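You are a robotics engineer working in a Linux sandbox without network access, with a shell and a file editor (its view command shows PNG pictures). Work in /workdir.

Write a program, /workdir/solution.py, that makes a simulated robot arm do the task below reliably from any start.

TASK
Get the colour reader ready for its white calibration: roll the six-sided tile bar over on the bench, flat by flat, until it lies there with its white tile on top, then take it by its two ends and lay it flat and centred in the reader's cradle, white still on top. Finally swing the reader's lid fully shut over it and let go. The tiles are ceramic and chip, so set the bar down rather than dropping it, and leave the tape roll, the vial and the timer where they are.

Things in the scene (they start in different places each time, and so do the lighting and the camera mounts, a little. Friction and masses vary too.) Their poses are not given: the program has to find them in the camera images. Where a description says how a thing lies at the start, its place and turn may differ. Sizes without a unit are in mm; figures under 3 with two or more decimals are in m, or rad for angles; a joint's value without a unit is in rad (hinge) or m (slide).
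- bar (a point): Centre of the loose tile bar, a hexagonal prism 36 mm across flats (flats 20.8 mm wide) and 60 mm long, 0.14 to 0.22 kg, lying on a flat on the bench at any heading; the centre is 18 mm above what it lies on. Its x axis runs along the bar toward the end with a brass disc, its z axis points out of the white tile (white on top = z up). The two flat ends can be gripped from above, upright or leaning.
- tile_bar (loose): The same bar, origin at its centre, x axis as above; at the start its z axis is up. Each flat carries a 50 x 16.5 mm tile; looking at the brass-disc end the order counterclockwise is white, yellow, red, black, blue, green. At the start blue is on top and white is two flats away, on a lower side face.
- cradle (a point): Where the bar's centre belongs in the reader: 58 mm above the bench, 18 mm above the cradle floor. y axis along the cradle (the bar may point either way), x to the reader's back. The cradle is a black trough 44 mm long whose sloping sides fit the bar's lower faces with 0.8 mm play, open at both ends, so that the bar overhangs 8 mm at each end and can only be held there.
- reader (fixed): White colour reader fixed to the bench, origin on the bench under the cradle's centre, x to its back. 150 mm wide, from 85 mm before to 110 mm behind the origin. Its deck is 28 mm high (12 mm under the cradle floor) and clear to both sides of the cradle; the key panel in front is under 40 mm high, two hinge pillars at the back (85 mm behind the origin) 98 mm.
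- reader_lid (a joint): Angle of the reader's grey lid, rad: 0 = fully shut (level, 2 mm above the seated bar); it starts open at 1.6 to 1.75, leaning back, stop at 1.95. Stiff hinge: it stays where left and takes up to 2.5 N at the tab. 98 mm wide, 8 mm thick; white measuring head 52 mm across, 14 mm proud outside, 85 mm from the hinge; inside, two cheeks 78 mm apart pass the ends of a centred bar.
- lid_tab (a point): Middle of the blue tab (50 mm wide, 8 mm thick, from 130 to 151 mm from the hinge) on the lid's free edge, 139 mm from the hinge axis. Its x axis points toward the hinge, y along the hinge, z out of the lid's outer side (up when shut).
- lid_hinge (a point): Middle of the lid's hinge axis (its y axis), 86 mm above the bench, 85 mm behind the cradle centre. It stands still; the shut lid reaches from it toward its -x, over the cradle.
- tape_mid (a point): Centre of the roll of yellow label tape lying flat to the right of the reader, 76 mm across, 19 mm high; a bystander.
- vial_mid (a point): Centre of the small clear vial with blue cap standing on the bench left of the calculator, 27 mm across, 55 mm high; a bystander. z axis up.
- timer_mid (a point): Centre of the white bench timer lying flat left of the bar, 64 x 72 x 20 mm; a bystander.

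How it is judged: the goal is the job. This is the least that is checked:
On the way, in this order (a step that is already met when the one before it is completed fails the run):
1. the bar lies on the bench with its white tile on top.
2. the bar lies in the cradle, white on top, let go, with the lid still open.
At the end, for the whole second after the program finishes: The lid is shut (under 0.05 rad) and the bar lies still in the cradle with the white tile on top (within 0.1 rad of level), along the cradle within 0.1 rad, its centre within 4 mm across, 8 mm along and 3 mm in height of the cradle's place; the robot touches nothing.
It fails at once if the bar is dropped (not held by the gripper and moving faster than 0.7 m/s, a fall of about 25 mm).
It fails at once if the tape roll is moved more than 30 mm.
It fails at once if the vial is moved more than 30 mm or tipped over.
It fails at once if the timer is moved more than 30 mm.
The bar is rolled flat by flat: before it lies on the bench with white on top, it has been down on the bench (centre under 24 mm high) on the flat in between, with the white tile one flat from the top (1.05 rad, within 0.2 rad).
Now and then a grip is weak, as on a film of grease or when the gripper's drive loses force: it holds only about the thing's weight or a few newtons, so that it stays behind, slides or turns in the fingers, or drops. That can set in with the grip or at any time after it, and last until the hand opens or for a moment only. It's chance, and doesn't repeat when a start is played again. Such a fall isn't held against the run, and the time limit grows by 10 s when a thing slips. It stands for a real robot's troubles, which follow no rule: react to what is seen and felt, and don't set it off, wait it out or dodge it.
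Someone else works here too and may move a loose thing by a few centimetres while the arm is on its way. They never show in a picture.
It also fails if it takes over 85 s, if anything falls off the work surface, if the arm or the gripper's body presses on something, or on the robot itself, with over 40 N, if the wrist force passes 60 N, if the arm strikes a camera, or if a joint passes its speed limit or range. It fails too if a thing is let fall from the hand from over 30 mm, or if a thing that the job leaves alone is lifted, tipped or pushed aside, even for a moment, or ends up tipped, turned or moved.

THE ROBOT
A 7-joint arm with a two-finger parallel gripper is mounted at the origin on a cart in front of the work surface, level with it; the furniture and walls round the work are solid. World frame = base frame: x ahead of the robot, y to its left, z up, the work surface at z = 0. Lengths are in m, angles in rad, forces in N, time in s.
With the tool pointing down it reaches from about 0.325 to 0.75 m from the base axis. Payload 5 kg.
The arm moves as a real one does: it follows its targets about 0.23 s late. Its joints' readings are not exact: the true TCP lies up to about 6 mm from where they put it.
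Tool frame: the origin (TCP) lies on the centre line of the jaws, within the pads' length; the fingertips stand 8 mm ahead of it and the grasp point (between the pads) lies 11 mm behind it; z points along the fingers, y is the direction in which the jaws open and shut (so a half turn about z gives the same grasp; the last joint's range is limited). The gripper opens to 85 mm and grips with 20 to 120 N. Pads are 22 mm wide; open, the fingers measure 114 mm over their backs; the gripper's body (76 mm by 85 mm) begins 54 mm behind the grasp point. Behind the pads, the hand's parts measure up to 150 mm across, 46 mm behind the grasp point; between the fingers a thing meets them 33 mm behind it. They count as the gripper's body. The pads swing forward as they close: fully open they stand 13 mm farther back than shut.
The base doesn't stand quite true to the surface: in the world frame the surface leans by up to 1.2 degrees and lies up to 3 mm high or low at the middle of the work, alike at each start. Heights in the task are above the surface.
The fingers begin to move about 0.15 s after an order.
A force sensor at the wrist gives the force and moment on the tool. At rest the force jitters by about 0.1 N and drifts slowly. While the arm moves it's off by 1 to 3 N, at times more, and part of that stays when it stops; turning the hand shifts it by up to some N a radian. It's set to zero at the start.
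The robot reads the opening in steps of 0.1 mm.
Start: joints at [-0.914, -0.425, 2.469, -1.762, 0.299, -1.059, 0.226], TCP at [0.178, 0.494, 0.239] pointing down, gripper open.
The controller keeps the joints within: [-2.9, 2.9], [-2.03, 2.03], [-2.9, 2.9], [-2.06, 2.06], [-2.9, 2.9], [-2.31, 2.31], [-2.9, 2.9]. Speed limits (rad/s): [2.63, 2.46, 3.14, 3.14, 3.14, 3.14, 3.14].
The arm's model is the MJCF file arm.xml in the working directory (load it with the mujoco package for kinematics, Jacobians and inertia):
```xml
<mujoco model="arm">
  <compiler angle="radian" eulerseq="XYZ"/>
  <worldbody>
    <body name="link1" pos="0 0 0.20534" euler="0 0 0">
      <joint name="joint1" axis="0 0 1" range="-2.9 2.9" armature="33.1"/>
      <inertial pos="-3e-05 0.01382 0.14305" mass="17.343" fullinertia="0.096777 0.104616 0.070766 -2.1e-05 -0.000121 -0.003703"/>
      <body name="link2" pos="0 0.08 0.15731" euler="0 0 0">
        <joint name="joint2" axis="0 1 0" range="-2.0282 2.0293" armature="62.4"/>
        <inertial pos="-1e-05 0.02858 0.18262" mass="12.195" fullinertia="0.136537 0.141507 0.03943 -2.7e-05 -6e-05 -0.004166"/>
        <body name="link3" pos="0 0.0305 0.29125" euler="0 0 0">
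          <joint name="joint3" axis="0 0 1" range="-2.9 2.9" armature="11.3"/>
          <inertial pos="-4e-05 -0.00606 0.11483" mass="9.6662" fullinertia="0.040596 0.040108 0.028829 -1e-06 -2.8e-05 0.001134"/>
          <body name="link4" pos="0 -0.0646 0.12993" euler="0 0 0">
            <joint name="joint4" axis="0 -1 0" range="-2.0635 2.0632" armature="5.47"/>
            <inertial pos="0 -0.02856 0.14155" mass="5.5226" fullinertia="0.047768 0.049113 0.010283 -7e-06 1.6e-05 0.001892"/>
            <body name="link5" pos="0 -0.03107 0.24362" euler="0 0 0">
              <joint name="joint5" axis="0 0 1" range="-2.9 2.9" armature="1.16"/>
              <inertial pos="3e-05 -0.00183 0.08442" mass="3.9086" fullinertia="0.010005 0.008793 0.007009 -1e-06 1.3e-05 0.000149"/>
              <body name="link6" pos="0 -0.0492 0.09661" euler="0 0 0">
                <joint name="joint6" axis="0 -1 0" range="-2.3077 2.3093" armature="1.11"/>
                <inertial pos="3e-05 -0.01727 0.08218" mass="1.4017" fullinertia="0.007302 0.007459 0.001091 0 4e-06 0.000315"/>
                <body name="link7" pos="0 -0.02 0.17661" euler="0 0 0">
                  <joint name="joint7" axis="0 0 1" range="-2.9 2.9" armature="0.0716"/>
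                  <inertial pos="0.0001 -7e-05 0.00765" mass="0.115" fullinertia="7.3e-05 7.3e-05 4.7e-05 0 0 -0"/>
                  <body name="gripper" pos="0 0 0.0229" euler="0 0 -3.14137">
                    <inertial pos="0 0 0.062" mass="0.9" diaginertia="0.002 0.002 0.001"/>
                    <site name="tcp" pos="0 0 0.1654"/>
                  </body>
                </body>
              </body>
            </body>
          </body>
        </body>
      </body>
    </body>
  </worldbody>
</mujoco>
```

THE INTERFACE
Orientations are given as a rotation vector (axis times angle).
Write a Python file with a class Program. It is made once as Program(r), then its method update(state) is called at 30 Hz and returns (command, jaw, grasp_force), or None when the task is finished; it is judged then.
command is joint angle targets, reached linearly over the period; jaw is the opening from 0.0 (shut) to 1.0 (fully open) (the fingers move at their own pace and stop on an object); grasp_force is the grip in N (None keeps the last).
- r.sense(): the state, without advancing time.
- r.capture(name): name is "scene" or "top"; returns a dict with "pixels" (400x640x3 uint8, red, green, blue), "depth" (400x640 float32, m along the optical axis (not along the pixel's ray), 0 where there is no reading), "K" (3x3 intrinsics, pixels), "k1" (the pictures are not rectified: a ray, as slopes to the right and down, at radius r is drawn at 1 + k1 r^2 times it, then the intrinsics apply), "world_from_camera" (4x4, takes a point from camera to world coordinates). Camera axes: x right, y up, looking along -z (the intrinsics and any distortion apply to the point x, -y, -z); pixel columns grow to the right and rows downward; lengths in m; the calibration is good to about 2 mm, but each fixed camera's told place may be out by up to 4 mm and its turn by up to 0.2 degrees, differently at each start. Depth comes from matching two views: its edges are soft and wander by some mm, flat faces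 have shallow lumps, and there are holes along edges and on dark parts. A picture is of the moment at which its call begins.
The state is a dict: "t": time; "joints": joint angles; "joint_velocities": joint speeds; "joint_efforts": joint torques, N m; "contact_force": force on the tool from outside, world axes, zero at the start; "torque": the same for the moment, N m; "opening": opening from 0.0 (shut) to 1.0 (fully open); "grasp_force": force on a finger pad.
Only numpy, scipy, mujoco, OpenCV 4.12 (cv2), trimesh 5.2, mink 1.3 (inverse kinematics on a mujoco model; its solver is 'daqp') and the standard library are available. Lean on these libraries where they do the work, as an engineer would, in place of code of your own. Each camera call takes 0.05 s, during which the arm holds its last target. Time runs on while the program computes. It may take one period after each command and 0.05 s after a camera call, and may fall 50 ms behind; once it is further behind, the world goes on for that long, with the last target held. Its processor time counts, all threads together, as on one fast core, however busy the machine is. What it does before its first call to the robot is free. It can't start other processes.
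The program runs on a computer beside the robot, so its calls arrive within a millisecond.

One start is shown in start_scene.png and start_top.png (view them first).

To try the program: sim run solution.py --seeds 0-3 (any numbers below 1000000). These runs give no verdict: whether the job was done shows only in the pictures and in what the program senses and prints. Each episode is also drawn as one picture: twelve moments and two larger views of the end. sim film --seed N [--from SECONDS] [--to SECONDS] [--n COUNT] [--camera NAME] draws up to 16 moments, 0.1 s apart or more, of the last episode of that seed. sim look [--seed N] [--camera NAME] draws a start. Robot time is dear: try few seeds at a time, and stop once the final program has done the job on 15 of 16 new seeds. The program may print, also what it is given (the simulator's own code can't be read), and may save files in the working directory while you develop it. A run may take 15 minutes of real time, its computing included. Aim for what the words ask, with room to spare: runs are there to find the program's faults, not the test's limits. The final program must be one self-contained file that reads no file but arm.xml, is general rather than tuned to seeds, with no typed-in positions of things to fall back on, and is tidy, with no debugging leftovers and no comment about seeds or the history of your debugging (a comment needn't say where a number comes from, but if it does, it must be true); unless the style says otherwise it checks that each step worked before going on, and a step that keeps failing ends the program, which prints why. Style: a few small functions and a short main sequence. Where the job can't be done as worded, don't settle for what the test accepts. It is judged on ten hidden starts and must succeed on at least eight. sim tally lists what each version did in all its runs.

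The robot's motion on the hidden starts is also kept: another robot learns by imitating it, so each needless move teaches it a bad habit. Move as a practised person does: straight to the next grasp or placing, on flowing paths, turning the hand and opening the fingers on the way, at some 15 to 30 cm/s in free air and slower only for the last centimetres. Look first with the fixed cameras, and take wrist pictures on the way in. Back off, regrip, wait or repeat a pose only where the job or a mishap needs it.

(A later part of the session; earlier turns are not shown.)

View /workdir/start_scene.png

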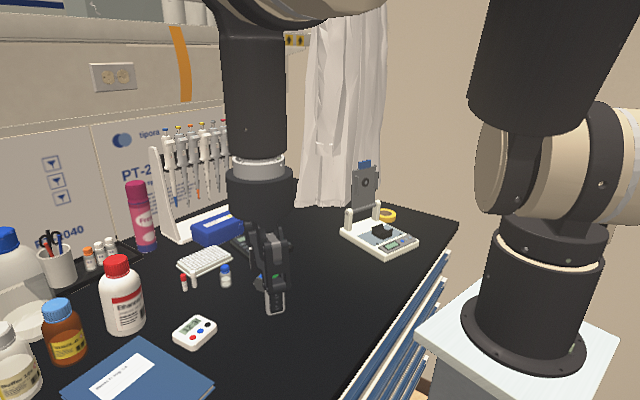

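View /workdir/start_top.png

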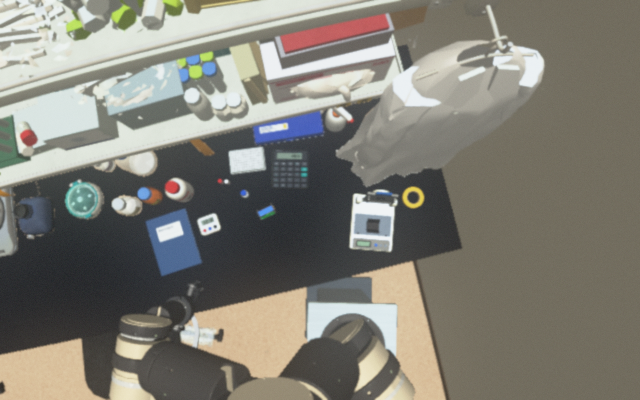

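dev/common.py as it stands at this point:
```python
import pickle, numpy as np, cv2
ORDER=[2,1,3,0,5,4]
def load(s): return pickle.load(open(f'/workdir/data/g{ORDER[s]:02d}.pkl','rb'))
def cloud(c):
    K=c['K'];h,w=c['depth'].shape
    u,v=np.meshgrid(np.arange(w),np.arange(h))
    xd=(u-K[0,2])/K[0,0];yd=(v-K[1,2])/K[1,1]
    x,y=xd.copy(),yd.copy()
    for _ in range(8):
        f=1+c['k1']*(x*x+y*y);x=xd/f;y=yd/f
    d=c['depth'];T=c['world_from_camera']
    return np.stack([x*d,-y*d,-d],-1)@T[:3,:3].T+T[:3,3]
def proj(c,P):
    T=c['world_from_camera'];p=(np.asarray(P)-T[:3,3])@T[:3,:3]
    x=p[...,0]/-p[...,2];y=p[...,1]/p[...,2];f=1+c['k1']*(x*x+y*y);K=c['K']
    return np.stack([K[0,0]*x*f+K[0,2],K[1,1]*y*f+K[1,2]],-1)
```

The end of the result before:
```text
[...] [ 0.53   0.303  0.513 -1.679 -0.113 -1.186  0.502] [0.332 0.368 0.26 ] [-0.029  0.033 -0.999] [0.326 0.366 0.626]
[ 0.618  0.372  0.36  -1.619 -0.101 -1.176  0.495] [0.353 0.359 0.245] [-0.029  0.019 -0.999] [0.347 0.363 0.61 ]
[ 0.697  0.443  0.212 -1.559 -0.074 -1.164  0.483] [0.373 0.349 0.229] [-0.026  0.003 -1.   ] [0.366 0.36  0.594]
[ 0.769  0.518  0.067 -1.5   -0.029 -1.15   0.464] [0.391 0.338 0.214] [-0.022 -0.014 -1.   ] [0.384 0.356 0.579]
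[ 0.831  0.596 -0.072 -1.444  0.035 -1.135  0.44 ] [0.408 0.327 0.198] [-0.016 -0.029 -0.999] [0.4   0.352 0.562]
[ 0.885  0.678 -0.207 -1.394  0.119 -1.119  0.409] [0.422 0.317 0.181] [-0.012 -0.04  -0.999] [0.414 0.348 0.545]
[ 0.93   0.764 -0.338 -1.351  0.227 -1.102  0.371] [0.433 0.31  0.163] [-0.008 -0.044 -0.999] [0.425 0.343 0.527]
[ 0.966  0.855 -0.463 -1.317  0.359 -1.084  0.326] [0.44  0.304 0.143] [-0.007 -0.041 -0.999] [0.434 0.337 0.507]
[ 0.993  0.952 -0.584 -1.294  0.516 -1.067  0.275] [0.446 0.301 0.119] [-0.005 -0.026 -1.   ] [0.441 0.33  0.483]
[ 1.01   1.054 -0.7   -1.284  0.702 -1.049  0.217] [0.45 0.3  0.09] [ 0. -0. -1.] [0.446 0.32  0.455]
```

```bash
cd /workdir/dev; cat > exp1.py <<'E'
import pickle, numpy as np, mujoco, mink, cv2, os
from scipy.spatial.transform import Rotation as Rot
def cloud(c):
    K=c['K'];h,w=c['depth'].shape
    u,v=np.meshgrid(np.arange(w),np.arange(h))
    xd=(u-K[0,2])/K[0,0];yd=(v-K[1,2])/K[1,1]
    x,y=xd.copy(),yd.copy()
    for _ in range(5):
        f=1+c['k1']*(x*x+y*y);x=xd/f;y=yd/f
    d=c['depth'];T=c['world_from_camera']
    return np.stack([x*d,-y*d,-d],-1)@T[:3,:3].T+T[:3,3]
A=np.array([0.47, -0.0, -0.27, -0.71, -0.43, -0.26, 0.34]);B=np.array([0.56, -0.21, -0.3, 0.14, -1.2, -0.11, 0.41])
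HOME=np.array([1.0,1.0,-.7,-1.4,.7,-1.,0])
def mj(u): u=min(max(u,0),1);return u**3*(10-15*u+6*u*u)
class Program:
    def __init__(s,r):
        s.r=r;s.m=mujoco.MjModel.from_xml_path('arm.xml');s.c=mink.Configuration(s.m)
        s.ft=mink.FrameTask('tcp','site',1.,.3);s.pt=mink.PostureTask(s.m,cost=[0,0,.01,0,0,0,0]);s.pt.set_target(HOME)
        s.lim=[mink.ConfigurationLimit(s.m)];s.log=[];s.pics={};s.jaw=1.;s.f=30;s.tag='';s.g=s.main()
    def ik(s,p,R,q,n=2):
        s.c.update(q);s.ft.set_target(mink.SE3.from_rotation_and_translation(mink.SO3.from_matrix(R),p))
        for _ in range(n): s.c.integrate_inplace(mink.solve_ik(s.c,[s.ft,s.pt],1.,'daqp',damping=1e-3 if n>2 else 1e-4,limits=s.lim),1.)
        return s.c.q.copy()
    def snap(s,n): s.pics[n]={'state':s.r.sense(),'top':s.r.capture('top'),'scene':s.r.capture('scene')}
    def go(s,fn,T,stop=None):
        n=int(T*30)
        for i in range(1,n+1):
            s.p,s.R=fn(i/n);s.q=s.ik(s.p,s.R,s.q);yield
            if stop and stop(): return
    def line(s,p,R,T,stop=None,lin=False):
        p0,R0=s.p,s.R;w=Rot.from_matrix(R@R0.T).as_rotvec();e=(lambda u:u) if lin else mj
        yield from s.go(lambda u:(p0+(p-p0)*e(u),Rot.from_rotvec(w*e(u)).as_matrix()@R0),T,stop)
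    def wait(s,T):
        for _ in range(int(T*30)): yield
    def main(s):
        s.q=q0=s.st['joints'].copy();s.snap('start');c=s.pics['start']['top'];P=cloud(c);im=c['pixels'].astype(int)
        roi=(abs(P[...,0]-.44)<.08)&(abs(P[...,1]-.3)<.14)&(abs(P[...,2]-.03)<.015)
        b=P[roi&(im[...,2]-im[...,0]>60)&(im[...,2]>im[...,1])];g=P[roi&(im[...,1]-im[...,0]>30)&(im[...,1]>im[...,2]+10)]
        ctr=b.mean(0);ax=np.linalg.svd((b-ctr)[:,:2])[2][0];ax=np.r_[ax,0]
        if ax[1]>0: ax=-ax
        roll=np.cross([0,0,1],ax)
        if roll@(g.mean(0)-ctr)>0: roll=-roll
        R=np.array([np.cross(ax,[0,0,-1]),ax,[0,0,-1]]).T;ctr[2]=.018-.002;print(ctr,ax,roll)
        w=np.cross([0,0,1],roll);lean=lambda a:Rot.from_rotvec(w*a).as_matrix()@R
        R1=lean(-.52);s.p,s.R=ctr+R1[:,2]*(.003-.07),R1
        q1=s.ik(s.p,s.R,HOME,40);print(q1);s.tag='swing'
        for i in range(1,91):
            u=i/90;u=u*u*(3-2*u);s.q=q0+(q1-q0)*u+3*u*(1-u)**2*A+3*u*u*(1-u)*B;yield
        yield from s.wait(.6);s.snap('hover');s.tag='in'
        yield from s.line(ctr+R1[:,2]*.003,R1,1.,lambda:False);yield from s.wait(.5);s.snap('open')
        s.tag='close';s.jaw=0;yield from s.wait(1.2);s.snap('closed')
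        s.tag='press';f0=s.st['contact_force'].copy();p1=s.p.copy()
        yield from s.line(p1-[0,0,.004],R1,2.5,lambda:s.st['contact_force'][2]-f0[2]>12,True);s.tag='hold';yield from s.wait(.7)
        s.tag='lift';yield from s.line(p1+[0,0,.008],R1,.6);yield from s.wait(.5)
        s.tag='turn';yield from s.go(lambda u:(ctr+[0,0,.008]+roll*.0208*mj(u)+lean(-.52+1.047*mj(u))[:,2]*.003,lean(-.52+1.047*mj(u))),1.5);yield from s.wait(.6)
        s.tag='down';f0=s.st['contact_force'].copy();yield from s.line(s.p-[0,0,.016],s.R,1.6,lambda:s.st['contact_force'][2]-f0[2]>3,True);s.tag='hold';yield from s.wait(.6)
        s.tag='release';s.jaw=1.;yield from s.wait(1.);s.snap('rolled')
        s.tag='back';c2=ctr+roll*.0208;yield from s.line(c2+R[:,2]*.003,R,1.);yield from s.wait(.5);s.snap('upright')
        s.tag='close';s.jaw=0;yield from s.wait(1.)
        s.tag='carry';yield from s.line(s.p+[0,0,.08],R,.7)
        yield from s.line(np.array([.46,-.01,.10]),np.diag([1.,-1,-1]),2.);yield from s.wait(.5);s.snap('carry')
    def update(s,st):
        s.st=st
        try: next(s.g)
        except StopIteration:
            pickle.dump({'log':s.log,'pics':s.pics},open('data/exp1.pkl','wb'));return None
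        s.log.append(dict(st,q=s.q.copy(),tag=s.tag,jaw=s.jaw));return s.q,s.jaw,s.f
E
cd ..; sim run dev/exp1.py --seeds 5
```

```text
seed 5: ran (20.43 s)
  peaks (forces smoothed over 0.04 s; joint_speed as a share of its limit): {'wrist_N': 51.04, 'joint_speed': 0.57}
  printed:
    [0.40201467 0.30270389 0.016     ] [-0.8763547  -0.48166631  0.        ] [ 0.48166631 -0.8763547   0.        ]
    [ 1.45674889  1.32495911 -0.8447408  -1.21611578  0.42207372 -1.09932227
      1.85718914]
seed 5 drawn, picture: /workdir/pics/film_7_5.png
1 run
```

View /workdir/pics/film_7_5.png

```bash
cd /workdir/dev; cat >> common.py <<'E'
import mujoco
_m=mujoco.MjModel.from_xml_path('/workdir/arm.xml');_d=mujoco.MjData(_m)
def fk(q):
    _d.qpos[:]=q;mujoco.mj_kinematics(_m,_d);return _d.site_xpos[0].copy(),_d.site_xmat[0].reshape(3,3).copy()
np.set_printoptions(precision=2,suppress=True,linewidth=190)
def crop(c,P,r=32,z=6):
    u,v=proj(c,np.array(P));return cv2.resize(cv2.getRectSubPix(np.ascontiguousarray(c['pixels'][...,::-1]),(2*r,2*r),(round(u)+.5,round(v)+.5)),None,fx=z,fy=z,interpolation=0)
E
cat > a1.py <<'E'
from common import *
D=pickle.load(open('../data/exp1.pkl','rb'));L=D['log']
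for i,l in enumerate(L):
    if l['tag'] in('press','hold','down','lift') and (i%2==0 or l['tag']=='hold') or l['tag'] in('close','release') and i%2==0 or i%8==0:
        print('%.2f'%l['t'],l['tag'],fk(l['q'])[0]*1000,fk(l['joints'])[0]*1000,l['contact_force'],l['torque'],'%.1f %.1f'%(l['opening']*85,l['grasp_force']))
t=np.array([l['t'] for l in L]);Q=np.array([l['q'] for l in L]);J=np.array([l['joints'] for l in L])
k=np.array([l['tag']=='swing' for l in L]);n=k.sum()
from scipy.optimize import nnls
for j in (0,2,6):
    X=np.array([[Q[max(i-a,0),j]-Q[0,j] for a in range(1,18)] for i in range(n)]);print(j,nnls(X,J[:n,j]-Q[0,j]))
o=[np.vstack([crop(p[n],[.41,.29,.03] if k!='carry' else [.45,0,.07],36,4) for n in('top','scene')]) for k,p in D['pics'].items()]
cv2.imwrite('../pics/a.png',np.hstack(o))
E
python a1.py
```

View /workdir/pics/a.png

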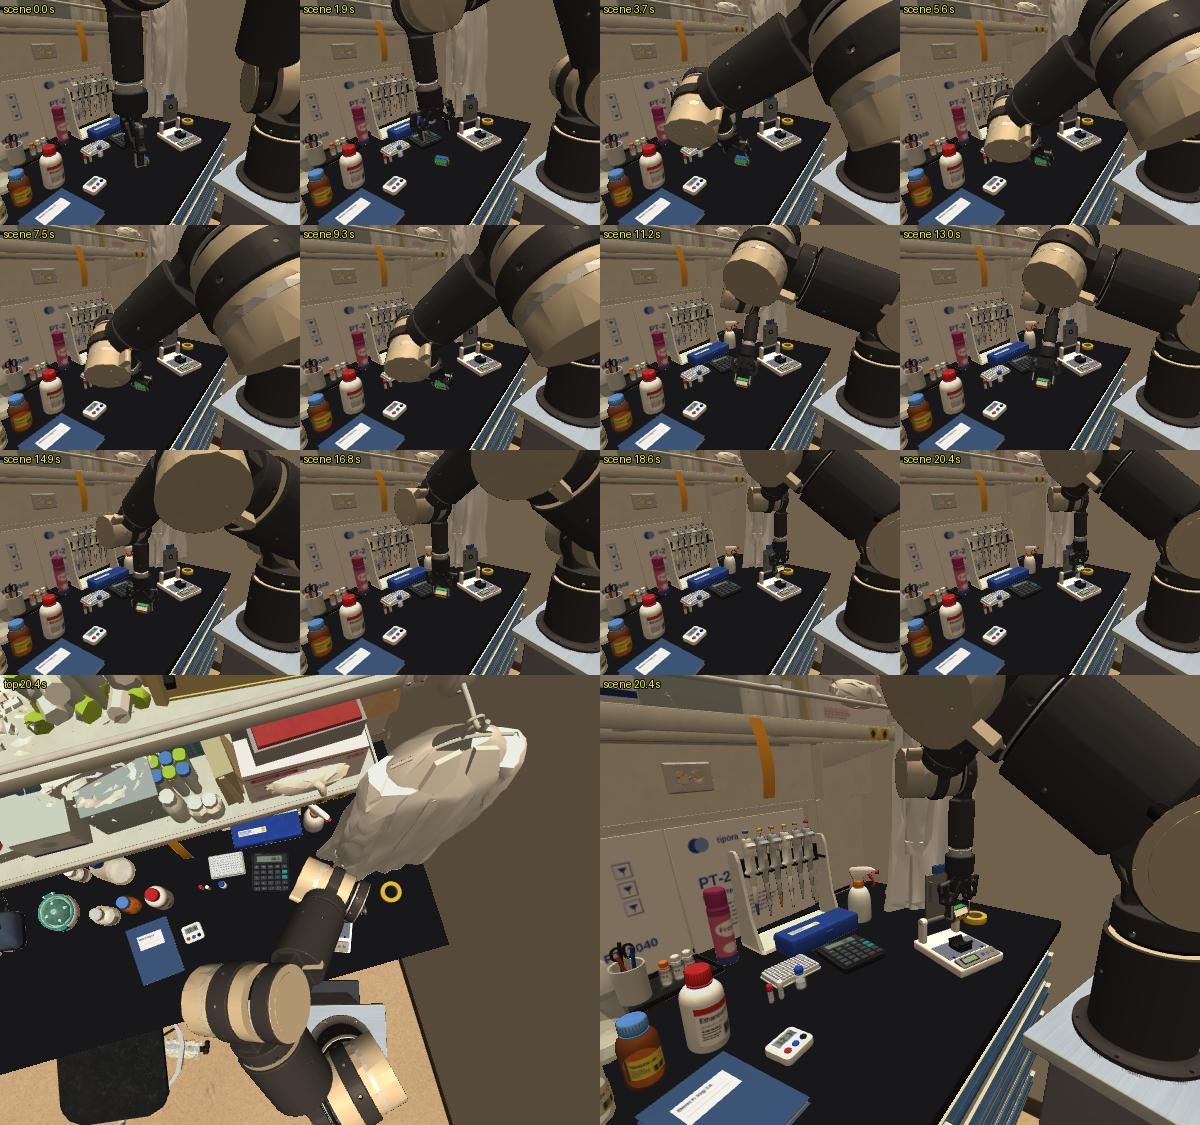

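```text
0.00 swing [178.5  493.3  239.42] [178.41 493.49 239.16] [0. 0. 0.] [-0.  0.  0.] 85.0 0.0
0.37 swing [184.73 479.7  257.68] [179.96 491.83 240.49] [0.08 0.39 0.23] [ 0.02 -0.01  0.01] 85.0 0.0
0.63 swing [196.19 453.9  291.43] [188.25 476.86 260.24] [ 0.17  0.18 -0.57] [0.01 0.01 0.01] 85.0 0.0
0.90 swing [210.   430.37 313.38] [198.99 453.62 294.54] [ 0.67  0.02 -0.48] [-0.05 -0.    0.01] 85.0 0.0
1.17 swing [230.61 417.67 302.71] [212.33 432.56 315.88] [ 0.58 -0.34  1.49] [-0.07 -0.03  0.  ] 85.0 0.0
1.43 swing [263.88 408.92 258.84] [232.53 420.1  302.91] [ 1.75 -0.87  0.59] [-0.05 -0.09 -0.02] 85.0 0.0
1.70 swing [309.86 390.4  203.08] [264.63 410.66 256.76] [ 1.74 -0.03  0.1 ] [-0.01 -0.14 -0.05] 85.0 0.0
1.97 swing [357.06 364.96 162.81] [308.17 389.91 199.17] [ 2.82 -1.17  0.7 ] [ 0.06 -0.2  -0.08] 85.0 0.0
2.23 swing [387.47 347.16 139.76] [353.63 362.87 157.88] [ 3.36 -0.55 -0.59] [ 0.14 -0.12 -0.04] 85.0 0.0
2.50 swing [395.02 339.13 116.29] [383.1  344.04 134.38] [ 2.79 -0.87  0.83] [ 0.22 -0.09 -0.04] 85.0 0.0
2.77 swing [390.15 334.43  89.38] [391.44 335.43 111.81] [ 3.   -1.53  0.03] [ 0.22 -0.02 -0.04] 85.0 0.0
3.03 swing [386.04 331.92  74.35] [388.36 330.65  86.99] [ 2.88 -1.5   0.12] [ 0.24  0.03 -0.05] 85.0 0.0
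3.30 swing [385.98 331.89  74.13] [385.55 329.11  73.7 ] [ 1.62 -1.26  0.99] [ 0.23  0.02 -0.05] 85.0 0.0
3.57 swing [385.98 331.89  74.13] [385.92 333.11  75.97] [ 2.1  -1.28  0.14] [ 0.21  0.03 -0.06] 85.0 0.0
3.93 in [386.57 330.8   71.99] [386.96 331.45  74.38] [ 1.3  -1.57  0.87] [ 0.23  0.05 -0.04] 85.0 0.0
4.20 in [392.29 320.4   51.27] [386.36 332.1   70.47] [ 1.48 -1.04  0.88] [ 0.21  0.04 -0.06] 85.0 0.0
4.47 in [400.   306.37  23.3 ] [393.6  319.11  49.3 ] [1.42 0.58 0.66] [ 0.25  0.04 -0.02] 85.0 0.0
4.73 in [402.73 301.41  13.42] [399.8  304.29  21.77] [ 2.08 -0.34  0.23] [ 0.23  0.02 -0.04] 85.0 0.0
5.00 in [402.73 301.4   13.4 ] [402.14 302.35  14.39] [ 1.58 -0.91  0.33] [ 0.23  0.04 -0.05] 85.0 0.0
5.27 in [402.73 301.4   13.4 ] [402.59 302.2   13.93] [ 1.93 -0.83  0.69] [ 0.24  0.01 -0.04] 85.0 0.0
5.43 close [402.73 301.4   13.4 ] [402.66 301.64  13.51] [ 2.21 -1.06  0.4 ] [ 0.23  0.01 -0.05] 85.0 0.0
5.50 close [402.73 301.4   13.4 ] [402.69 301.51  13.43] [ 2.31 -1.11  0.27] [ 0.21  0.01 -0.05] 85.0 0.0
5.57 close [402.73 301.4   13.4 ] [402.71 301.44  13.4 ] [ 2.4  -1.5   0.07] [ 0.21  0.01 -0.05] 83.6 0.0
5.63 close [402.73 301.4   13.4 ] [402.73 301.44  13.41] [ 2.18 -1.29  0.2 ] [ 0.21  0.01 -0.06] 75.1 0.0
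5.70 close [402.73 301.4   13.4 ] [402.74 301.43  13.42] [ 2.33 -1.34  0.09] [ 0.21  0.01 -0.06] 66.0 0.0
5.77 close [402.73 301.4   13.4 ] [402.84 301.41  13.58] [-2.41 -2.01 15.39] [-1.04 -0.16 -0.47] 59.2 29.1
5.83 close [402.73 301.4   13.4 ] [403.   301.32  13.7 ] [ 1.86 -1.35  0.55] [ 0.21 -0.   -0.07] 59.1 32.0
5.90 close [402.73 301.4   13.4 ] [403.   301.31  13.71] [ 1.94 -1.3   0.63] [ 0.23 -0.01 -0.06] 59.1 32.1
5.97 close [402.73 301.4   13.4 ] [403.   301.31  13.7 ] [ 1.86 -1.27  0.62] [ 0.22 -0.01 -0.07] 59.1 32.1
6.03 close [402.73 301.4   13.4 ] [403.01 301.31  13.71] [ 1.95 -1.31  0.46] [ 0.23 -0.   -0.06] 59.1 32.1
6.10 close [402.73 301.4   13.4 ] [403.  301.3  13.7] [ 1.79 -1.11  0.73] [ 0.23 -0.01 -0.07] 59.1 32.1
6.17 close [402.73 301.4   13.4 ] [403.   301.31  13.71] [ 1.92 -1.22  0.68] [ 0.23 -0.   -0.06] 59.1 32.1
6.23 close [402.73 301.4   13.4 ] [402.99 301.32  13.7 ] [ 1.72 -1.3   0.74] [ 0.22 -0.02 -0.06] 59.1 32.1
6.30 close [402.73 301.4   13.4 ] [402.99 301.33  13.69] [ 2.69 -1.46  2.73] [ 0.06 -0.3  -0.01] 59.1 32.3
6.37 close [402.73 301.4   13.4 ] [402.98 301.33  13.68] [ 2.94 -1.29  3.28] [ 0.01 -0.37  0.  ] 59.1 32.4
6.43 close [402.73 301.4   13.4 ] [402.97 301.33  13.67] [ 3.44 -1.36  4.38] [-0.07 -0.53  0.03] 59.1 32.5
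6.50 close [402.73 301.4   13.4 ] [402.97 301.34  13.66] [ 3.9  -1.47  5.3 ] [-0.15 -0.66  0.05] 59.1 32.6
6.57 close [402.73 301.4   13.4 ] [402.96 301.34  13.65] [ 3.98 -1.48  6.22] [-0.22 -0.73  0.05] 59.1 32.7
6.73 press [402.73 301.4   13.29] [402.96 301.35  13.66] [ 3.9  -1.64  6.25] [-0.22 -0.73  0.05] 59.1 32.7
6.80 press [402.73 301.4   13.18] [402.96 301.35  13.66] [ 3.8  -1.57  6.25] [-0.23 -0.74  0.06] 59.1 32.7
6.87 press [402.73 301.4   13.08] [402.97 301.34  13.66] [ 3.89 -1.57  6.21] [-0.22 -0.73  0.05] 59.1 32.7
6.93 press [402.73 301.4   12.97] [402.96 301.33  13.65] [ 3.46 -1.09  8.05] [-0.27 -0.77  0.05] 59.1 32.9
7.00 press [402.73 301.4   12.86] [402.97 301.33  13.62] [ 1.86  0.51 12.88] [-0.37 -0.78  0.02] 59.1 33.6
7.07 press [402.73 301.4   12.76] [402.98 301.3   13.61] [ 0.66  2.18 16.89] [-0.38 -0.85  0.05] 59.1 34.1
7.10 hold [402.73 301.4   12.76] [402.98 301.3   13.6 ] [ 0.47  2.72 18.35] [-0.38 -0.87  0.04] 59.1 34.3
7.13 hold [402.73 301.4   12.76] [402.99 301.29  13.59] [-0.48  2.24 19.75] [-0.57 -0.83 -0.04] 59.1 34.4
7.17 hold [402.73 301.4   12.76] [402.99 301.29  13.59] [-0.81  2.8  21.08] [-0.59 -0.85 -0.03] 59.1 34.6
7.20 hold [402.73 301.4   12.76] [402.99 301.28  13.58] [-0.45  2.82 21.95] [-0.67 -0.93 -0.03] 59.1 34.7
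7.23 hold [402.73 301.4   12.76] [402.99 301.27  13.57] [-0.56  3.05 23.03] [-0.7  -0.99 -0.  ] 59.1 34.8
7.27 hold [402.73 301.4   12.76] [403.   301.27  13.57] [-0.69  3.64 24.8 ] [-0.69 -1.   -0.  ] 59.1 35.0
7.30 hold [402.73 301.4   12.76] [403.   301.27  13.56] [-1.66  3.85 26.1 ] [-0.77 -0.93 -0.05] 59.1 35.2
7.33 hold [402.73 301.4   12.76] [403.01 301.26  13.56] [-1.1   3.14 25.62] [-0.88 -1.01 -0.06] 59.1 35.2
7.37 hold [402.73 301.4   12.76] [403.01 301.25  13.57] [-0.78  2.97 25.51] [-0.88 -1.05 -0.05] 59.1 35.2
7.40 hold [402.73 301.4   12.76] [403.01 301.25  13.56] [-0.98  3.17 26.01] [-0.89 -1.04 -0.05] 59.1 35.2
7.43 hold [402.73 301.4   12.76] [403.01 301.26  13.57] [-1.29  3.24 25.6 ] [-0.83 -0.96 -0.06] 59.1 35.2
7.47 hold [402.73 301.4   12.76] [403.01 301.26  13.57] [-1.63  3.42 25.34] [-0.8  -0.91 -0.07] 59.1 35.1
7.50 hold [402.73 301.4   12.76] [403.02 301.26  13.57] [-1.63  3.57 25.8 ] [-0.79 -0.92 -0.09] 59.1 35.1
7.53 hold [402.73 301.4   12.76] [403.02 301.25  13.57] [-1.7   3.81 26.02] [-0.79 -0.92 -0.08] 59.1 35.2
7.57 hold [402.73 301.4   12.76] [403.01 301.24  13.56] [-1.87  3.75 26.19] [-0.8  -0.93 -0.07] 59.1 35.2
7.60 hold [402.73 301.4   12.76] [403.01 301.25  13.56] [-1.78  3.81 25.95] [-0.8  -0.92 -0.07] 59.1 35.2
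7.63 hold [402.73 301.4   12.76] [403.02 301.25  13.57] [-1.81  3.85 26.21] [-0.8  -0.92 -0.08] 59.1 35.2
7.67 hold [402.73 301.4   12.76] [403.01 301.25  13.56] [-1.92  3.97 26.07] [-0.8  -0.92 -0.08] 59.1 35.2
7.70 hold [402.73 301.4   12.76] [403.01 301.25  13.56] [-1.81  3.78 26.11] [-0.8  -0.92 -0.07] 59.1 35.2
7.73 hold [402.73 301.4   12.76] [403.02 301.25  13.56] [-1.78  3.98 26.06] [-0.79 -0.92 -0.08] 59.1 35.2
7.77 hold [402.73 301.4   12.76] [403.01 301.25  13.57] [-1.83  3.78 26.1 ] [-0.79 -0.92 -0.08] 59.1 35.2
7.80 lift [402.73 301.4   12.77] [403.01 301.25  13.56] [-1.96  3.91 26.2 ] [-0.8  -0.92 -0.08] 59.1 35.2
7.87 lift [402.73 301.4   13.06] [403.01 301.25  13.56] [-1.77  3.88 26.13] [-0.8  -0.92 -0.07] 59.1 35.2
7.93 lift [402.73 301.4   13.92] [403.01 301.24  13.56] [-1.78  3.83 26.  ] [-0.8  -0.92 -0.07] 59.1 35.2
8.00 lift [402.73 301.4   15.33] [403.01 301.25  13.56] [-1.83  3.83 25.91] [-0.78 -0.92 -0.09] 59.1 35.2
8.07 lift [402.73 301.4   17.08] [403.03 301.23  13.57] [-1.24  2.87 22.89] [-0.7  -0.83 -0.08] 59.1 34.9
8.13 lift [402.73 301.4   18.82] [403.02 301.24  13.62] [ 1.32 -0.75 13.99] [-0.68 -0.77 -0.09] 59.1 33.6
8.20 lift [402.73 301.4   20.23] [402.93 301.34  13.83] [ 1.9  -1.18 -1.56] [ 0.35  0.1  -0.05] 59.1 32.5
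8.27 lift [402.73 301.4   21.09] [402.5  301.14  14.56] [ 2.04 -0.96 -1.82] [ 0.36  0.13 -0.05] 59.1 32.5
8.33 lift [402.73 301.4   21.38] [402.35 300.97  16.05] [ 2.13 -0.95 -1.17] [ 0.35  0.1  -0.05] 59.1 32.5
8.40 lift [402.73 301.4   21.4 ] [402.52 301.19  17.86] [ 2.38 -1.13 -1.82] [ 0.35  0.08 -0.06] 59.1 32.5
8.47 lift [402.73 301.4   21.4 ] [402.67 301.6   19.5 ] [ 2.46 -0.8  -1.21] [ 0.37  0.08 -0.04] 59.1 32.5
8.53 lift [402.73 301.4   21.4 ] [402.81 301.92  20.69] [ 2.21 -0.92 -1.2 ] [ 0.36  0.08 -0.04] 59.1 32.5
8.60 lift [402.73 301.4   21.4 ] [402.88 301.96  21.28] [ 2.23 -0.6  -1.06] [ 0.36  0.08 -0.04] 59.1 32.5
8.67 lift [402.73 301.4   21.4 ] [402.86 301.77  21.4 ] [ 2.49 -1.   -1.27] [ 0.36  0.08 -0.05] 59.1 32.5
8.73 lift [402.73 301.4   21.4 ] [402.85 301.59  21.41] [ 2.36 -1.09 -1.32] [ 0.36  0.08 -0.05] 59.1 32.5
8.80 lift [402.73 301.4   21.4 ] [402.84 301.44  21.37] [ 2.27 -0.98 -1.16] [ 0.36  0.09 -0.04] 59.1 32.5
8.87 lift [402.73 301.4   21.4 ] [402.83 301.32  21.3 ] [ 2.18 -1.19 -1.19] [ 0.35  0.09 -0.05] 59.1 32.5
8.93 turn [402.74 301.38  21.4 ] [402.81 301.24  21.26] [ 2.02 -1.28 -1.13] [ 0.35  0.09 -0.05] 59.1 32.5
9.20 turn [403.4  300.19  21.29] [402.33 300.55  21.08] [ 2.27 -1.19 -0.94] [ 0.36  0.07 -0.05] 59.1 32.5
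9.47 turn [405.47 296.45  21.06] [400.99 299.64  18.53] [ 2.04 -1.05 -1.87] [ 0.27  0.05 -0.08] 59.1 32.4
9.73 turn [408.25 291.41  21.05] [401.04 297.84  19.9 ] [ 4.07 -2.13 -0.88] [ 0.01 -0.14 -0.15] 59.1 32.5
10.00 turn [410.46 287.35  21.27] [405.04 290.69  23.3 ] [ 3.25 -4.38 -1.21] [-0.41 -0.29 -0.24] 59.1 32.5
10.27 turn [411.28 285.84  21.4 ] [410.53 283.12  20.61] [ 4.3  -6.12 -3.71] [-0.68 -0.4  -0.28] 59.1 32.5
10.53 turn [411.31 285.8   21.41] [411.28 282.36  19.34] [ 4.73 -5.51 -3.42] [-0.76 -0.42 -0.3 ] 59.1 32.5
10.80 turn [411.31 285.8   21.41] [411.13 287.33  22.63] [ 4.68 -5.73 -3.  ] [-0.74 -0.41 -0.3 ] 59.1 32.5
11.00 down [411.31 285.8   21.07] [411.08 287.23  22.38] [ 4.62 -5.63 -3.06] [-0.76 -0.41 -0.3 ] 59.1 32.5
11.07 down [411.31 285.8   20.41] [411.07 286.75  21.99] [ 4.85 -5.55 -3.06] [-0.76 -0.43 -0.31] 59.1 32.5
11.13 down [411.31 285.8   19.74] [411.12 286.33  21.61] [ 4.68 -5.63 -3.2 ] [-0.77 -0.42 -0.31] 59.1 32.5
11.20 down [411.31 285.8   19.07] [411.23 286.1   21.28] [ 4.84 -5.69 -3.35] [-0.78 -0.43 -0.32] 59.1 32.5
11.27 down [411.31 285.8   18.41] [411.29 285.99  20.88] [ 4.72 -5.57 -3.39] [-0.76 -0.43 -0.31] 59.1 32.5
11.33 down [411.31 285.8   17.74] [411.25 285.95  20.36] [ 5.03 -5.91 -3.41] [-0.78 -0.44 -0.32] 59.1 32.5
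11.40 down [411.31 285.8   17.07] [411.11 285.96  19.74] [ 4.74 -5.41 -3.63] [-0.77 -0.43 -0.31] 59.1 32.5
11.47 down [411.31 285.8   16.41] [410.93 285.98  19.06] [ 4.58 -5.45 -3.02] [-0.76 -0.43 -0.32] 59.1 32.5
11.53 hold [411.31 285.8   16.07] [410.88 286.04  18.5 ] [ 5.72 -8.27 21.23] [ 0.42  1.01 -0.21] 59.1 34.6
11.57 hold [411.31 285.8   16.07] [410.92 286.03  18.41] [ 3.47 -9.3  36.13] [1.26 2.39 0.03] 59.1 35.8
11.60 hold [411.31 285.8   16.07] [410.94 286.02  18.42] [ 1.76 -8.75 34.75] [1.2  2.55 0.12] 59.1 35.6
11.63 hold [411.31 285.8   16.07] [410.96 285.99  18.39] [ 0.77 -8.35 38.15] [1.51 3.   0.21] 59.1 35.8
11.67 hold [411.31 285.8   16.07] [410.99 286.02  18.33] [ 3.58 -8.29 33.43] [ 1.19  2.12 -0.01] 59.1 35.5
11.70 hold [411.31 285.8   16.07] [411.03 286.03  18.25] [ 1.68 -8.77 33.15] [1.08 2.21 0.13] 59.1 35.3
11.73 hold [411.31 285.8   16.07] [411.05 286.05  18.2 ] [  0.93 -12.    45.  ] [1.49 3.18 0.39] 59.1 36.6
11.77 hold [411.31 285.8   16.07] [411.09 286.06  18.13] [  0.93 -11.27  44.73] [1.73 2.86 0.31] 59.1 36.8
11.80 hold [411.31 285.8   16.07] [411.09 286.05  18.12] [  0.03 -11.63  49.89] [2.1  3.25 0.39] 59.2 37.2
11.83 hold [411.31 285.8   16.07] [411.1  286.06  18.12] [ -0.46 -11.81  49.12] [1.97 3.32 0.47] 59.2 37.2
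11.87 hold [411.31 285.8   16.07] [411.11 286.05  18.12] [ -0.88 -11.53  48.39] [1.96 3.37 0.49] 59.1 37.1
11.90 hold [411.31 285.8   16.07] [411.1  286.06  18.12] [ -1.08 -12.    48.24] [1.9  3.42 0.52] 59.1 37.1
11.93 hold [411.31 285.8   16.07] [411.1  286.06  18.12] [ -1.24 -11.89  48.32] [1.89 3.43 0.5 ] 59.1 37.1
11.97 hold [411.31 285.8   16.07] [411.1  286.05  18.12] [ -1.18 -11.94  48.34] [1.9  3.43 0.51] 59.1 37.1
12.00 hold [411.31 285.8   16.07] [411.1  286.05  18.12] [ -1.13 -11.94  48.25] [1.9  3.43 0.51] 59.1 37.1
12.03 hold [411.31 285.8   16.07] [411.1  286.04  18.12] [ -1.12 -11.94  48.4 ] [1.89 3.43 0.5 ] 59.1 37.1
12.07 hold [411.31 285.8   16.07] [411.1  286.05  18.12] [ -1.12 -11.96  48.28] [1.89 3.44 0.5 ] 59.1 37.1
12.10 hold [411.31 285.8   16.07] [411.11 286.06  18.12] [ -1.17 -11.86  48.37] [1.9  3.44 0.5 ] 59.1 37.1
12.13 release [411.31 285.8   16.07] [411.11 286.05  18.12] [ -1.12 -11.98  48.27] [1.9  3.44 0.49] 59.1 37.1
12.20 release [411.31 285.8   16.07] [411.1  286.05  18.12] [ -1.08 -11.88  48.29] [1.9  3.43 0.49] 59.1 37.1
12.27 release [411.31 285.8   16.07] [411.1  286.07  18.13] [ -1.62 -12.63  48.71] [1.78 3.53 0.58] 59.2 37.1
12.33 release [411.31 285.8   16.07] [411.85 285.84  17.51] [ 4.37 -5.43 -0.55] [-0.63 -0.35 -0.3 ] 64.9 0.0
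12.40 release [411.31 285.8   16.07] [411.95 285.53  16.81] [ 4.54 -5.73 -1.6 ] [-0.65 -0.35 -0.3 ] 74.2 0.0
12.47 release [411.31 285.8   16.07] [411.66 285.39  16.33] [ 4.89 -5.45 -1.93] [-0.65 -0.34 -0.31] 82.8 0.0
12.53 release [411.31 285.8   16.07] [411.41 285.43  16.01] [ 4.52 -5.85 -1.74] [-0.65 -0.34 -0.3 ] 85.0 0.0
12.60 release [411.31 285.8   16.07] [411.29 285.55  15.9 ] [ 4.44 -5.65 -1.68] [-0.64 -0.34 -0.3 ] 85.0 0.0
12.67 release [411.31 285.8   16.07] [411.24 285.63  15.87] [ 4.22 -5.98 -1.6 ] [-0.64 -0.34 -0.3 ] 85.0 0.0
12.73 release [411.31 285.8   16.07] [411.28 285.63  15.83] [ 4.31 -5.68 -1.63] [-0.63 -0.34 -0.29] 85.0 0.0
12.80 release [411.31 285.8   16.07] [411.3  285.66  15.81] [ 4.51 -5.81 -1.54] [-0.63 -0.34 -0.29] 85.0 0.0
12.87 release [411.31 285.8   16.07] [411.29 285.68  15.79] [ 4.4  -5.67 -1.54] [-0.63 -0.34 -0.29] 85.0 0.0
12.93 release [411.31 285.8   16.07] [411.3  285.7   15.78] [ 4.36 -5.8  -1.68] [-0.64 -0.34 -0.3 ] 85.0 0.0
13.00 release [411.31 285.8   16.07] [411.3  285.71  15.77] [ 4.41 -5.8  -1.62] [-0.63 -0.35 -0.3 ] 85.0 0.0
13.07 release [411.31 285.8   16.07] [411.3  285.72  15.76] [ 4.36 -5.78 -1.49] [-0.63 -0.33 -0.29] 85.0 0.0
13.30 back [411.31 285.79  16.05] [411.25 285.7   15.73] [ 4.35 -5.76 -1.61] [-0.64 -0.34 -0.29] 85.0 0.0
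13.57 back [411.5  285.46  15.27] [411.58 283.91  14.07] [ 3.96 -5.79 -1.03] [-0.65 -0.35 -0.3 ] 85.0 0.0
13.83 back [411.85 284.83  13.81] [412.08 281.7   12.88] [ 4.4  -5.74 -0.95] [-0.55 -0.34 -0.29] 85.0 0.0
14.10 back [412.03 284.49  13.03] [410.08 286.12  14.39] [ 2.69 -2.99 -0.18] [-0.31 -0.25 -0.22] 85.0 0.0
14.37 back [412.03 284.48  13.  ] [408.99 287.98  12.93] [ 3.23 -3.69 -0.46] [-0.24 -0.2  -0.19] 85.0 0.0
14.63 back [412.03 284.48  13.  ] [412.58 284.04  13.46] [ 3.63 -3.6   0.03] [-0.24 -0.2  -0.18] 85.0 0.0
14.87 close [412.03 284.48  13.  ] [412.77 283.69  13.24] [ 3.15 -3.69  0.21] [-0.22 -0.18 -0.19] 85.0 0.0
14.93 close [412.03 284.48  13.  ] [412.75 283.71  13.24] [ 3.03 -3.72  0.1 ] [-0.22 -0.2  -0.18] 85.0 0.0
15.00 close [412.03 284.48  13.  ] [412.64 283.85  13.23] [ 3.32 -3.65  0.03] [-0.22 -0.19 -0.17] 83.6 0.0
15.07 close [412.03 284.48  13.  ] [412.49 284.09  13.22] [ 2.93 -3.62  0.1 ] [-0.22 -0.2  -0.17] 75.1 0.0
15.13 close [412.03 284.48  13.  ] [412.32 284.29  13.2 ] [ 3.05 -3.71  0.16] [-0.23 -0.18 -0.18] 66.0 0.0
15.20 close [412.03 284.48  13.  ] [412.3  284.39  13.31] [-1.34 -4.66 22.12] [-0.28  0.34 -0.19] 59.3 28.1
15.27 close [412.03 284.48  13.  ] [412.27 284.4   13.31] [ 2.86 -4.6  22.58] [-0.24 -0.48 -0.25] 59.3 28.2
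15.33 close [412.03 284.48  13.  ] [412.27 284.38  13.3 ] [ 1.84 -3.96 22.73] [-0.13 -0.31 -0.25] 59.3 28.3
15.40 close [412.03 284.48  13.  ] [412.28 284.39  13.31] [ 1.96 -4.03 22.77] [-0.12 -0.32 -0.25] 59.3 28.3
15.47 close [412.03 284.48  13.  ] [412.28 284.39  13.31] [ 1.85 -3.84 22.74] [-0.12 -0.31 -0.24] 59.3 28.3
15.53 close [412.03 284.48  13.  ] [412.28 284.38  13.31] [ 1.83 -3.97 22.72] [-0.12 -0.32 -0.25] 59.3 28.3
15.60 close [412.03 284.48  13.  ] [412.29 284.38  13.31] [ 1.98 -3.76 22.56] [-0.12 -0.3  -0.25] 59.3 28.3
15.67 close [412.03 284.48  13.  ] [412.28 284.4   13.31] [ 2.02 -4.07 22.82] [-0.12 -0.32 -0.25] 59.3 28.3
15.73 close [412.03 284.48  13.  ] [412.27 284.39  13.31] [ 2.07 -4.04 22.73] [-0.12 -0.31 -0.25] 59.3 28.3
15.80 close [412.03 284.48  13.  ] [412.28 284.38  13.31] [ 2.03 -3.96 22.68] [-0.12 -0.31 -0.25] 59.3 28.3
16.07 carry [412.03 284.48  35.81] [412.35 284.07  13.61] [ 2.82 -3.52 -1.77] [-0.21 -0.18 -0.17] 59.2 32.6
16.33 carry [412.03 284.48  85.69] [410.56 282.79  38.48] [ 3.23 -3.99 -1.77] [-0.27 -0.23 -0.22] 59.2 32.6
16.60 carry [412.09 284.13  93.01] [413.62 286.78  87.45] [ 3.97 -3.04 -1.73] [-0.21 -0.23 -0.2 ] 59.2 32.6
16.87 carry [414.24 270.95  93.32] [411.72 283.95  91.04] [ 2.97 -3.49 -1.42] [-0.19 -0.21 -0.17] 59.2 32.6
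17.13 carry [420.95 229.76  94.3 ] [413.46 266.98  90.96] [ 3.7  -3.46 -1.08] [-0.16 -0.22 -0.19] 59.2 32.6
17.40 carry [431.55 164.66  95.85] [420.69 225.74  92.74] [ 2.7  -1.79 -0.62] [-0.16 -0.22 -0.17] 59.2 32.6
17.67 carry [443.38  92.07  97.58] [431.93 161.65  94.87] [ 2.48 -2.76 -2.31] [-0.13 -0.22 -0.14] 59.2 32.6
17.93 carry [453.2   31.74  99.01] [443.92  90.42  96.94] [ 3.7  -3.69 -1.79] [-0.12 -0.21 -0.11] 59.2 32.6
18.20 carry [458.72  -2.16  99.81] [452.58  31.42  97.76] [ 2.94 -2.05 -0.17] [-0.12 -0.18 -0.08] 59.2 32.6
18.47 carry [460.    -9.99 100.  ] [457.18  -2.33  98.35] [ 4.2  -1.56 -1.73] [-0.1  -0.2  -0.09] 59.2 32.6
18.73 carry [460. -10. 100.] [459.04  -9.53  99.03] [ 3.13 -1.08 -1.37] [-0.06 -0.18 -0.07] 59.2 32.6
19.00 carry [460. -10. 100.] [459.74  -9.33  99.68] [ 2.98 -1.07 -1.58] [-0.06 -0.18 -0.07] 59.2 32.6
0 (array([0.  , 0.  , 0.  , 0.  , 0.02, 0.5 , 0.07, 0.13, 0.11, 0.07, 0.02, 0.01, 0.02, 0.  , 0.  , 0.  , 0.05]), 0.005900132647330684)
2 (array([0.  , 0.  , 0.  , 0.  , 0.11, 0.46, 0.09, 0.12, 0.09, 0.02, 0.  , 0.  , 0.05, 0.  , 0.  , 0.  , 0.08]), 0.00489346469036608)
6 (array([0.  , 0.  , 0.  , 0.  , 0.47, 0.08, 0.08, 0.05, 0.05, 0.09, 0.08, 0.  , 0.  , 0.  , 0.  , 0.  , 0.1 ]), 0.0024614270603301193)
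```

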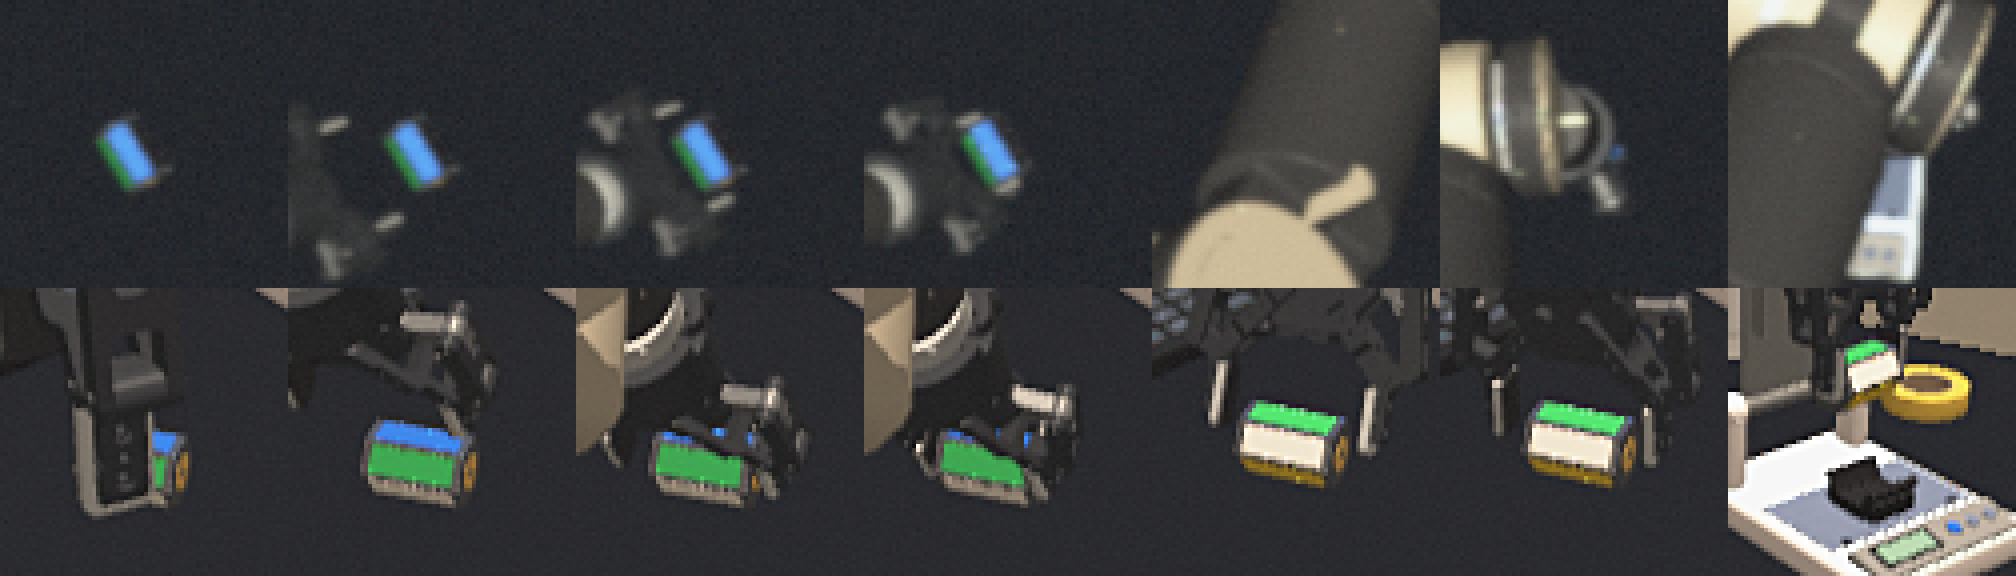

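```bash
cd /workdir/dev; cat > id1.py <<'E'
from common import *
import common
from scipy import signal
from scipy.optimize import least_squares
np.set_printoptions(precision=4)
D=pickle.load(open('../data/exp1.pkl','rb'));L=D['log']
t=np.array([l['t'] for l in L]);Q=np.array([l['q'] for l in L]);J=np.array([l['joints'] for l in L]);tag=np.array([l['tag'] for l in L])
# command issue time = next state's time - period
ti=np.r_[t[1:]-1/30,t[-1]]
tt=np.arange(0,t[-1],.002)
knots=np.c_[ti,ti+1/30-1e-6].ravel();vals=np.stack([np.vstack([Q[0],Q[:-1]]),Q],1).reshape(-1,7)
C=np.array([np.interp(tt,knots,vals[:,j]) for j in range(7)]).T
free=np.isin(tag,['swing','in','turn','back','carry'])
def sim(x,j):
    d,tau,a2,w,z,b=x
    u=np.interp(tt-d,tt,C[:,j])-C[0,j]
    num=np.array([1/w**2*(1-b),2*z/w,1]);den=np.polymul([a2,tau,1],[1/w**2,2*z/w,1])
    bb,aa=signal.bilinear(num,den,500);return np.interp(t,tt,signal.lfilter(bb,aa,u))+C[0,j]
for j in range(7):
    for use in (0,1):
        f=lambda x:(sim(np.r_[x[:5],x[5]*use],j)-J[:,j])[free]*1000
        s=least_squares(f,[.15,.08,.001,7,.3,.05],bounds=([0,0,0,2,.01,-1],[.3,.3,.02,40,2,1]),x_scale=[.01,.01,.001,1,.1,.1]);print(j,use,s.x,'rms mrad %.3f'%np.sqrt(np.mean(s.fun**2)))
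for i in np.where(tag=='turn')[0][::2]:
    print('%.2f'%t[i],np.round((J[i]-[np.interp(t[i]-.23,tt,C[:,j]) for j in range(7)])*1000,1),np.round(L[i]['joint_velocities'],2))
E
python id1.py
```

```text
0 0 [0.1408 0.0837 0.0005 6.9958 0.2926 0.05  ] rms mrad 1.050
0 1 [0.1339 0.0906 0.0003 7.2503 0.2919 0.0331] rms mrad 1.004
1 0 [0.1387 0.0833 0.003  9.8336 0.5906 0.05  ] rms mrad 2.557
1 1 [0.1445 0.0774 0.0013 7.0446 0.2929 0.0546] rms mrad 2.778
2 0 [0.1072 0.1169 0.0012 6.7823 0.3517 0.05  ] rms mrad 0.839
2 1 [ 0.1023  0.1217  0.0021  7.1818  0.2695 -0.0174] rms mrad 0.810
3 0 [0.1254 0.1034 0.0007 6.7446 0.2966 0.05  ] rms mrad 1.280
3 1 [0.1084 0.1204 0.0005 7.1689 0.2798 0.0024] rms mrad 0.835
4 0 [0.0703 0.1558 0.0046 6.6336 0.3864 0.05  ] rms mrad 0.618
4 1 [0.0785 0.1478 0.0029 7.0262 0.394  0.0153] rms mrad 0.621
5 0 [0.0829 0.1437 0.0027 4.9615 0.4914 0.05  ] rms mrad 0.788
5 1 [0.0967 0.1302 0.0005 7.5909 0.2874 0.0108] rms mrad 0.794
6 0 [0.0555 0.1692 0.0065 7.8441 0.1661 0.05  ] rms mrad 0.223
6 1 [0.0891 0.1358 0.0003 6.4025 0.4168 0.0369] rms mrad 0.364
8.90 [-0.6 -0.   0.2  0.   0.2  0.1 -0.2] [-0.  0. -0.  0.  0.  0.  0.]
8.97 [-0.5  0.1  0.2  0.   0.1  0.1 -0.1] [ 0. -0.  0. -0.  0. -0.  0.]
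9.03 [-0.4  0.1  0.2 -0.   0.1  0.1 -0.1] [ 0. -0. -0. -0.  0. -0.  0.]
9.10 [-0.3  0.1  0.2 -0.3  0.1  0.1 -0.1] [-0.   -0.    0.   -0.01  0.    0.   -0.  ]
9.17 [-0.3 -0.3  0.1 -1.5  0.6  0.4 -3.2] [-0.01 -0.02  0.   -0.03  0.03  0.03 -0.08]
9.23 [-0.6 -1.1  0.  -3.6  4.2  3.2 -8.4] [-0.05 -0.07  0.02 -0.08  0.12  0.1  -0.17]
9.30 [ -1.6  -2.2   0.6  -5.6   8.8   6.  -14.5] [-0.11 -0.15  0.04 -0.13  0.21  0.15 -0.3 ]
9.37 [ -3.3  -3.3   1.4  -6.9  12.9   7.2 -20.4] [-0.19 -0.24  0.05 -0.18  0.32  0.2  -0.47]
9.43 [ -5.1  -4.    1.8  -7.   16.7   6.7 -26.1] [-0.28 -0.32  0.06 -0.23  0.47  0.24 -0.67]
9.50 [ -6.6  -4.2   1.8  -5.9  20.2   4.3 -31.2] [-0.39 -0.4   0.08 -0.25  0.63  0.25 -0.91]
9.57 [ -8.   -3.9   1.7  -3.8  23.3  -0.2 -35.3] [-0.51 -0.45  0.09 -0.26  0.81  0.21 -1.16]
9.63 [ -8.9  -3.1   1.1  -0.9  25.3  -6.4 -37.6] [-0.65 -0.47  0.09 -0.23  0.99  0.12 -1.4 ]
9.70 [ -9.3  -2.    0.    2.2  25.5 -13.4 -36.9] [-0.78 -0.45  0.08 -0.19  1.15 -0.01 -1.6 ]
9.77 [ -8.9  -0.8  -1.6   5.1  22.7 -18.5 -31.7] [-0.9  -0.38  0.05 -0.12  1.26 -0.22 -1.74]
9.83 [ -7.6   0.1  -3.2   7.1  16.6 -23.7 -22.1] [-0.98 -0.26  0.01 -0.04  1.31 -0.44 -1.78]
9.90 [ -5.6   0.3  -3.8   7.6   7.8 -25.   -9.4] [-1.02 -0.12 -0.01  0.01  1.28 -0.62 -1.72]
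9.97 [ -3.4   0.   -2.7   6.2  -1.4 -22.3   3.4] [-1.01  0.03 -0.04  0.09  1.18 -0.76 -1.58]
10.03 [ -1.2  -0.9  -1.5   5.1  -8.8 -16.2  13.6] [-0.96  0.15 -0.06  0.16  1.04 -0.84 -1.38]
10.10 [  0.7  -1.9  -0.7   3.6 -13.3  -8.5  19.9] [-0.86  0.24 -0.07  0.2   0.88 -0.84 -1.16]
10.17 [  2.3  -2.4  -0.2   1.5 -15.3  -0.8  22.6] [-0.74  0.29 -0.07  0.2   0.72 -0.79 -0.94]
10.23 [  3.5  -2.5   0.2  -0.8 -15.5   6.   22.7] [-0.6   0.29 -0.06  0.19  0.58 -0.7  -0.73]
10.30 [  4.2  -2.4   0.6  -3.1 -14.7  11.1  21.2] [-0.46  0.26 -0.06  0.17  0.44 -0.57 -0.54]
10.37 [  4.5  -2.4   0.8  -4.9 -13.5  14.5  18.8] [-0.32  0.21 -0.06  0.14  0.32 -0.43 -0.38]
10.43 [  4.3  -2.3   1.1  -6.  -12.1  15.8  16. ] [-0.2   0.14 -0.05  0.1   0.22 -0.3  -0.25]
10.50 [  3.7  -2.3   1.3  -6.2 -10.3  14.8  12.8] [-0.09  0.08 -0.04  0.07  0.14 -0.19 -0.15]
10.57 [ 3.4 -2.6  1.6 -5.  -8.1 11.8  9.2] [-0.02  0.03 -0.03  0.04  0.08 -0.11 -0.09]
10.63 [ 3.4 -3.2  1.9 -3.4 -5.6  7.8  5.6] [-0.   -0.   -0.01  0.03  0.05 -0.06 -0.05]
10.70 [ 3.5 -3.5  1.3 -2.  -3.1  4.5  3. ] [ 0.   -0.   -0.    0.01  0.03 -0.04 -0.03]
10.77 [ 3.5 -3.6  0.9 -1.3 -1.8  2.6  1.6] [-0.    0.   -0.    0.01  0.01 -0.02 -0.01]
10.83 [ 3.5 -3.6  0.6 -0.9 -1.   1.6  0.9] [-0.    0.   -0.    0.    0.01 -0.01 -0.01]
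10.90 [ 3.4 -3.3  0.4 -0.6 -0.6  0.9  0.5] [-0.    0.01 -0.01  0.01  0.   -0.01 -0.  ]
10.97 [ 3.  -2.7  0.3 -0.4 -0.4  0.6  0.2] [-0.01  0.01  0.    0.    0.   -0.    0.  ]
```

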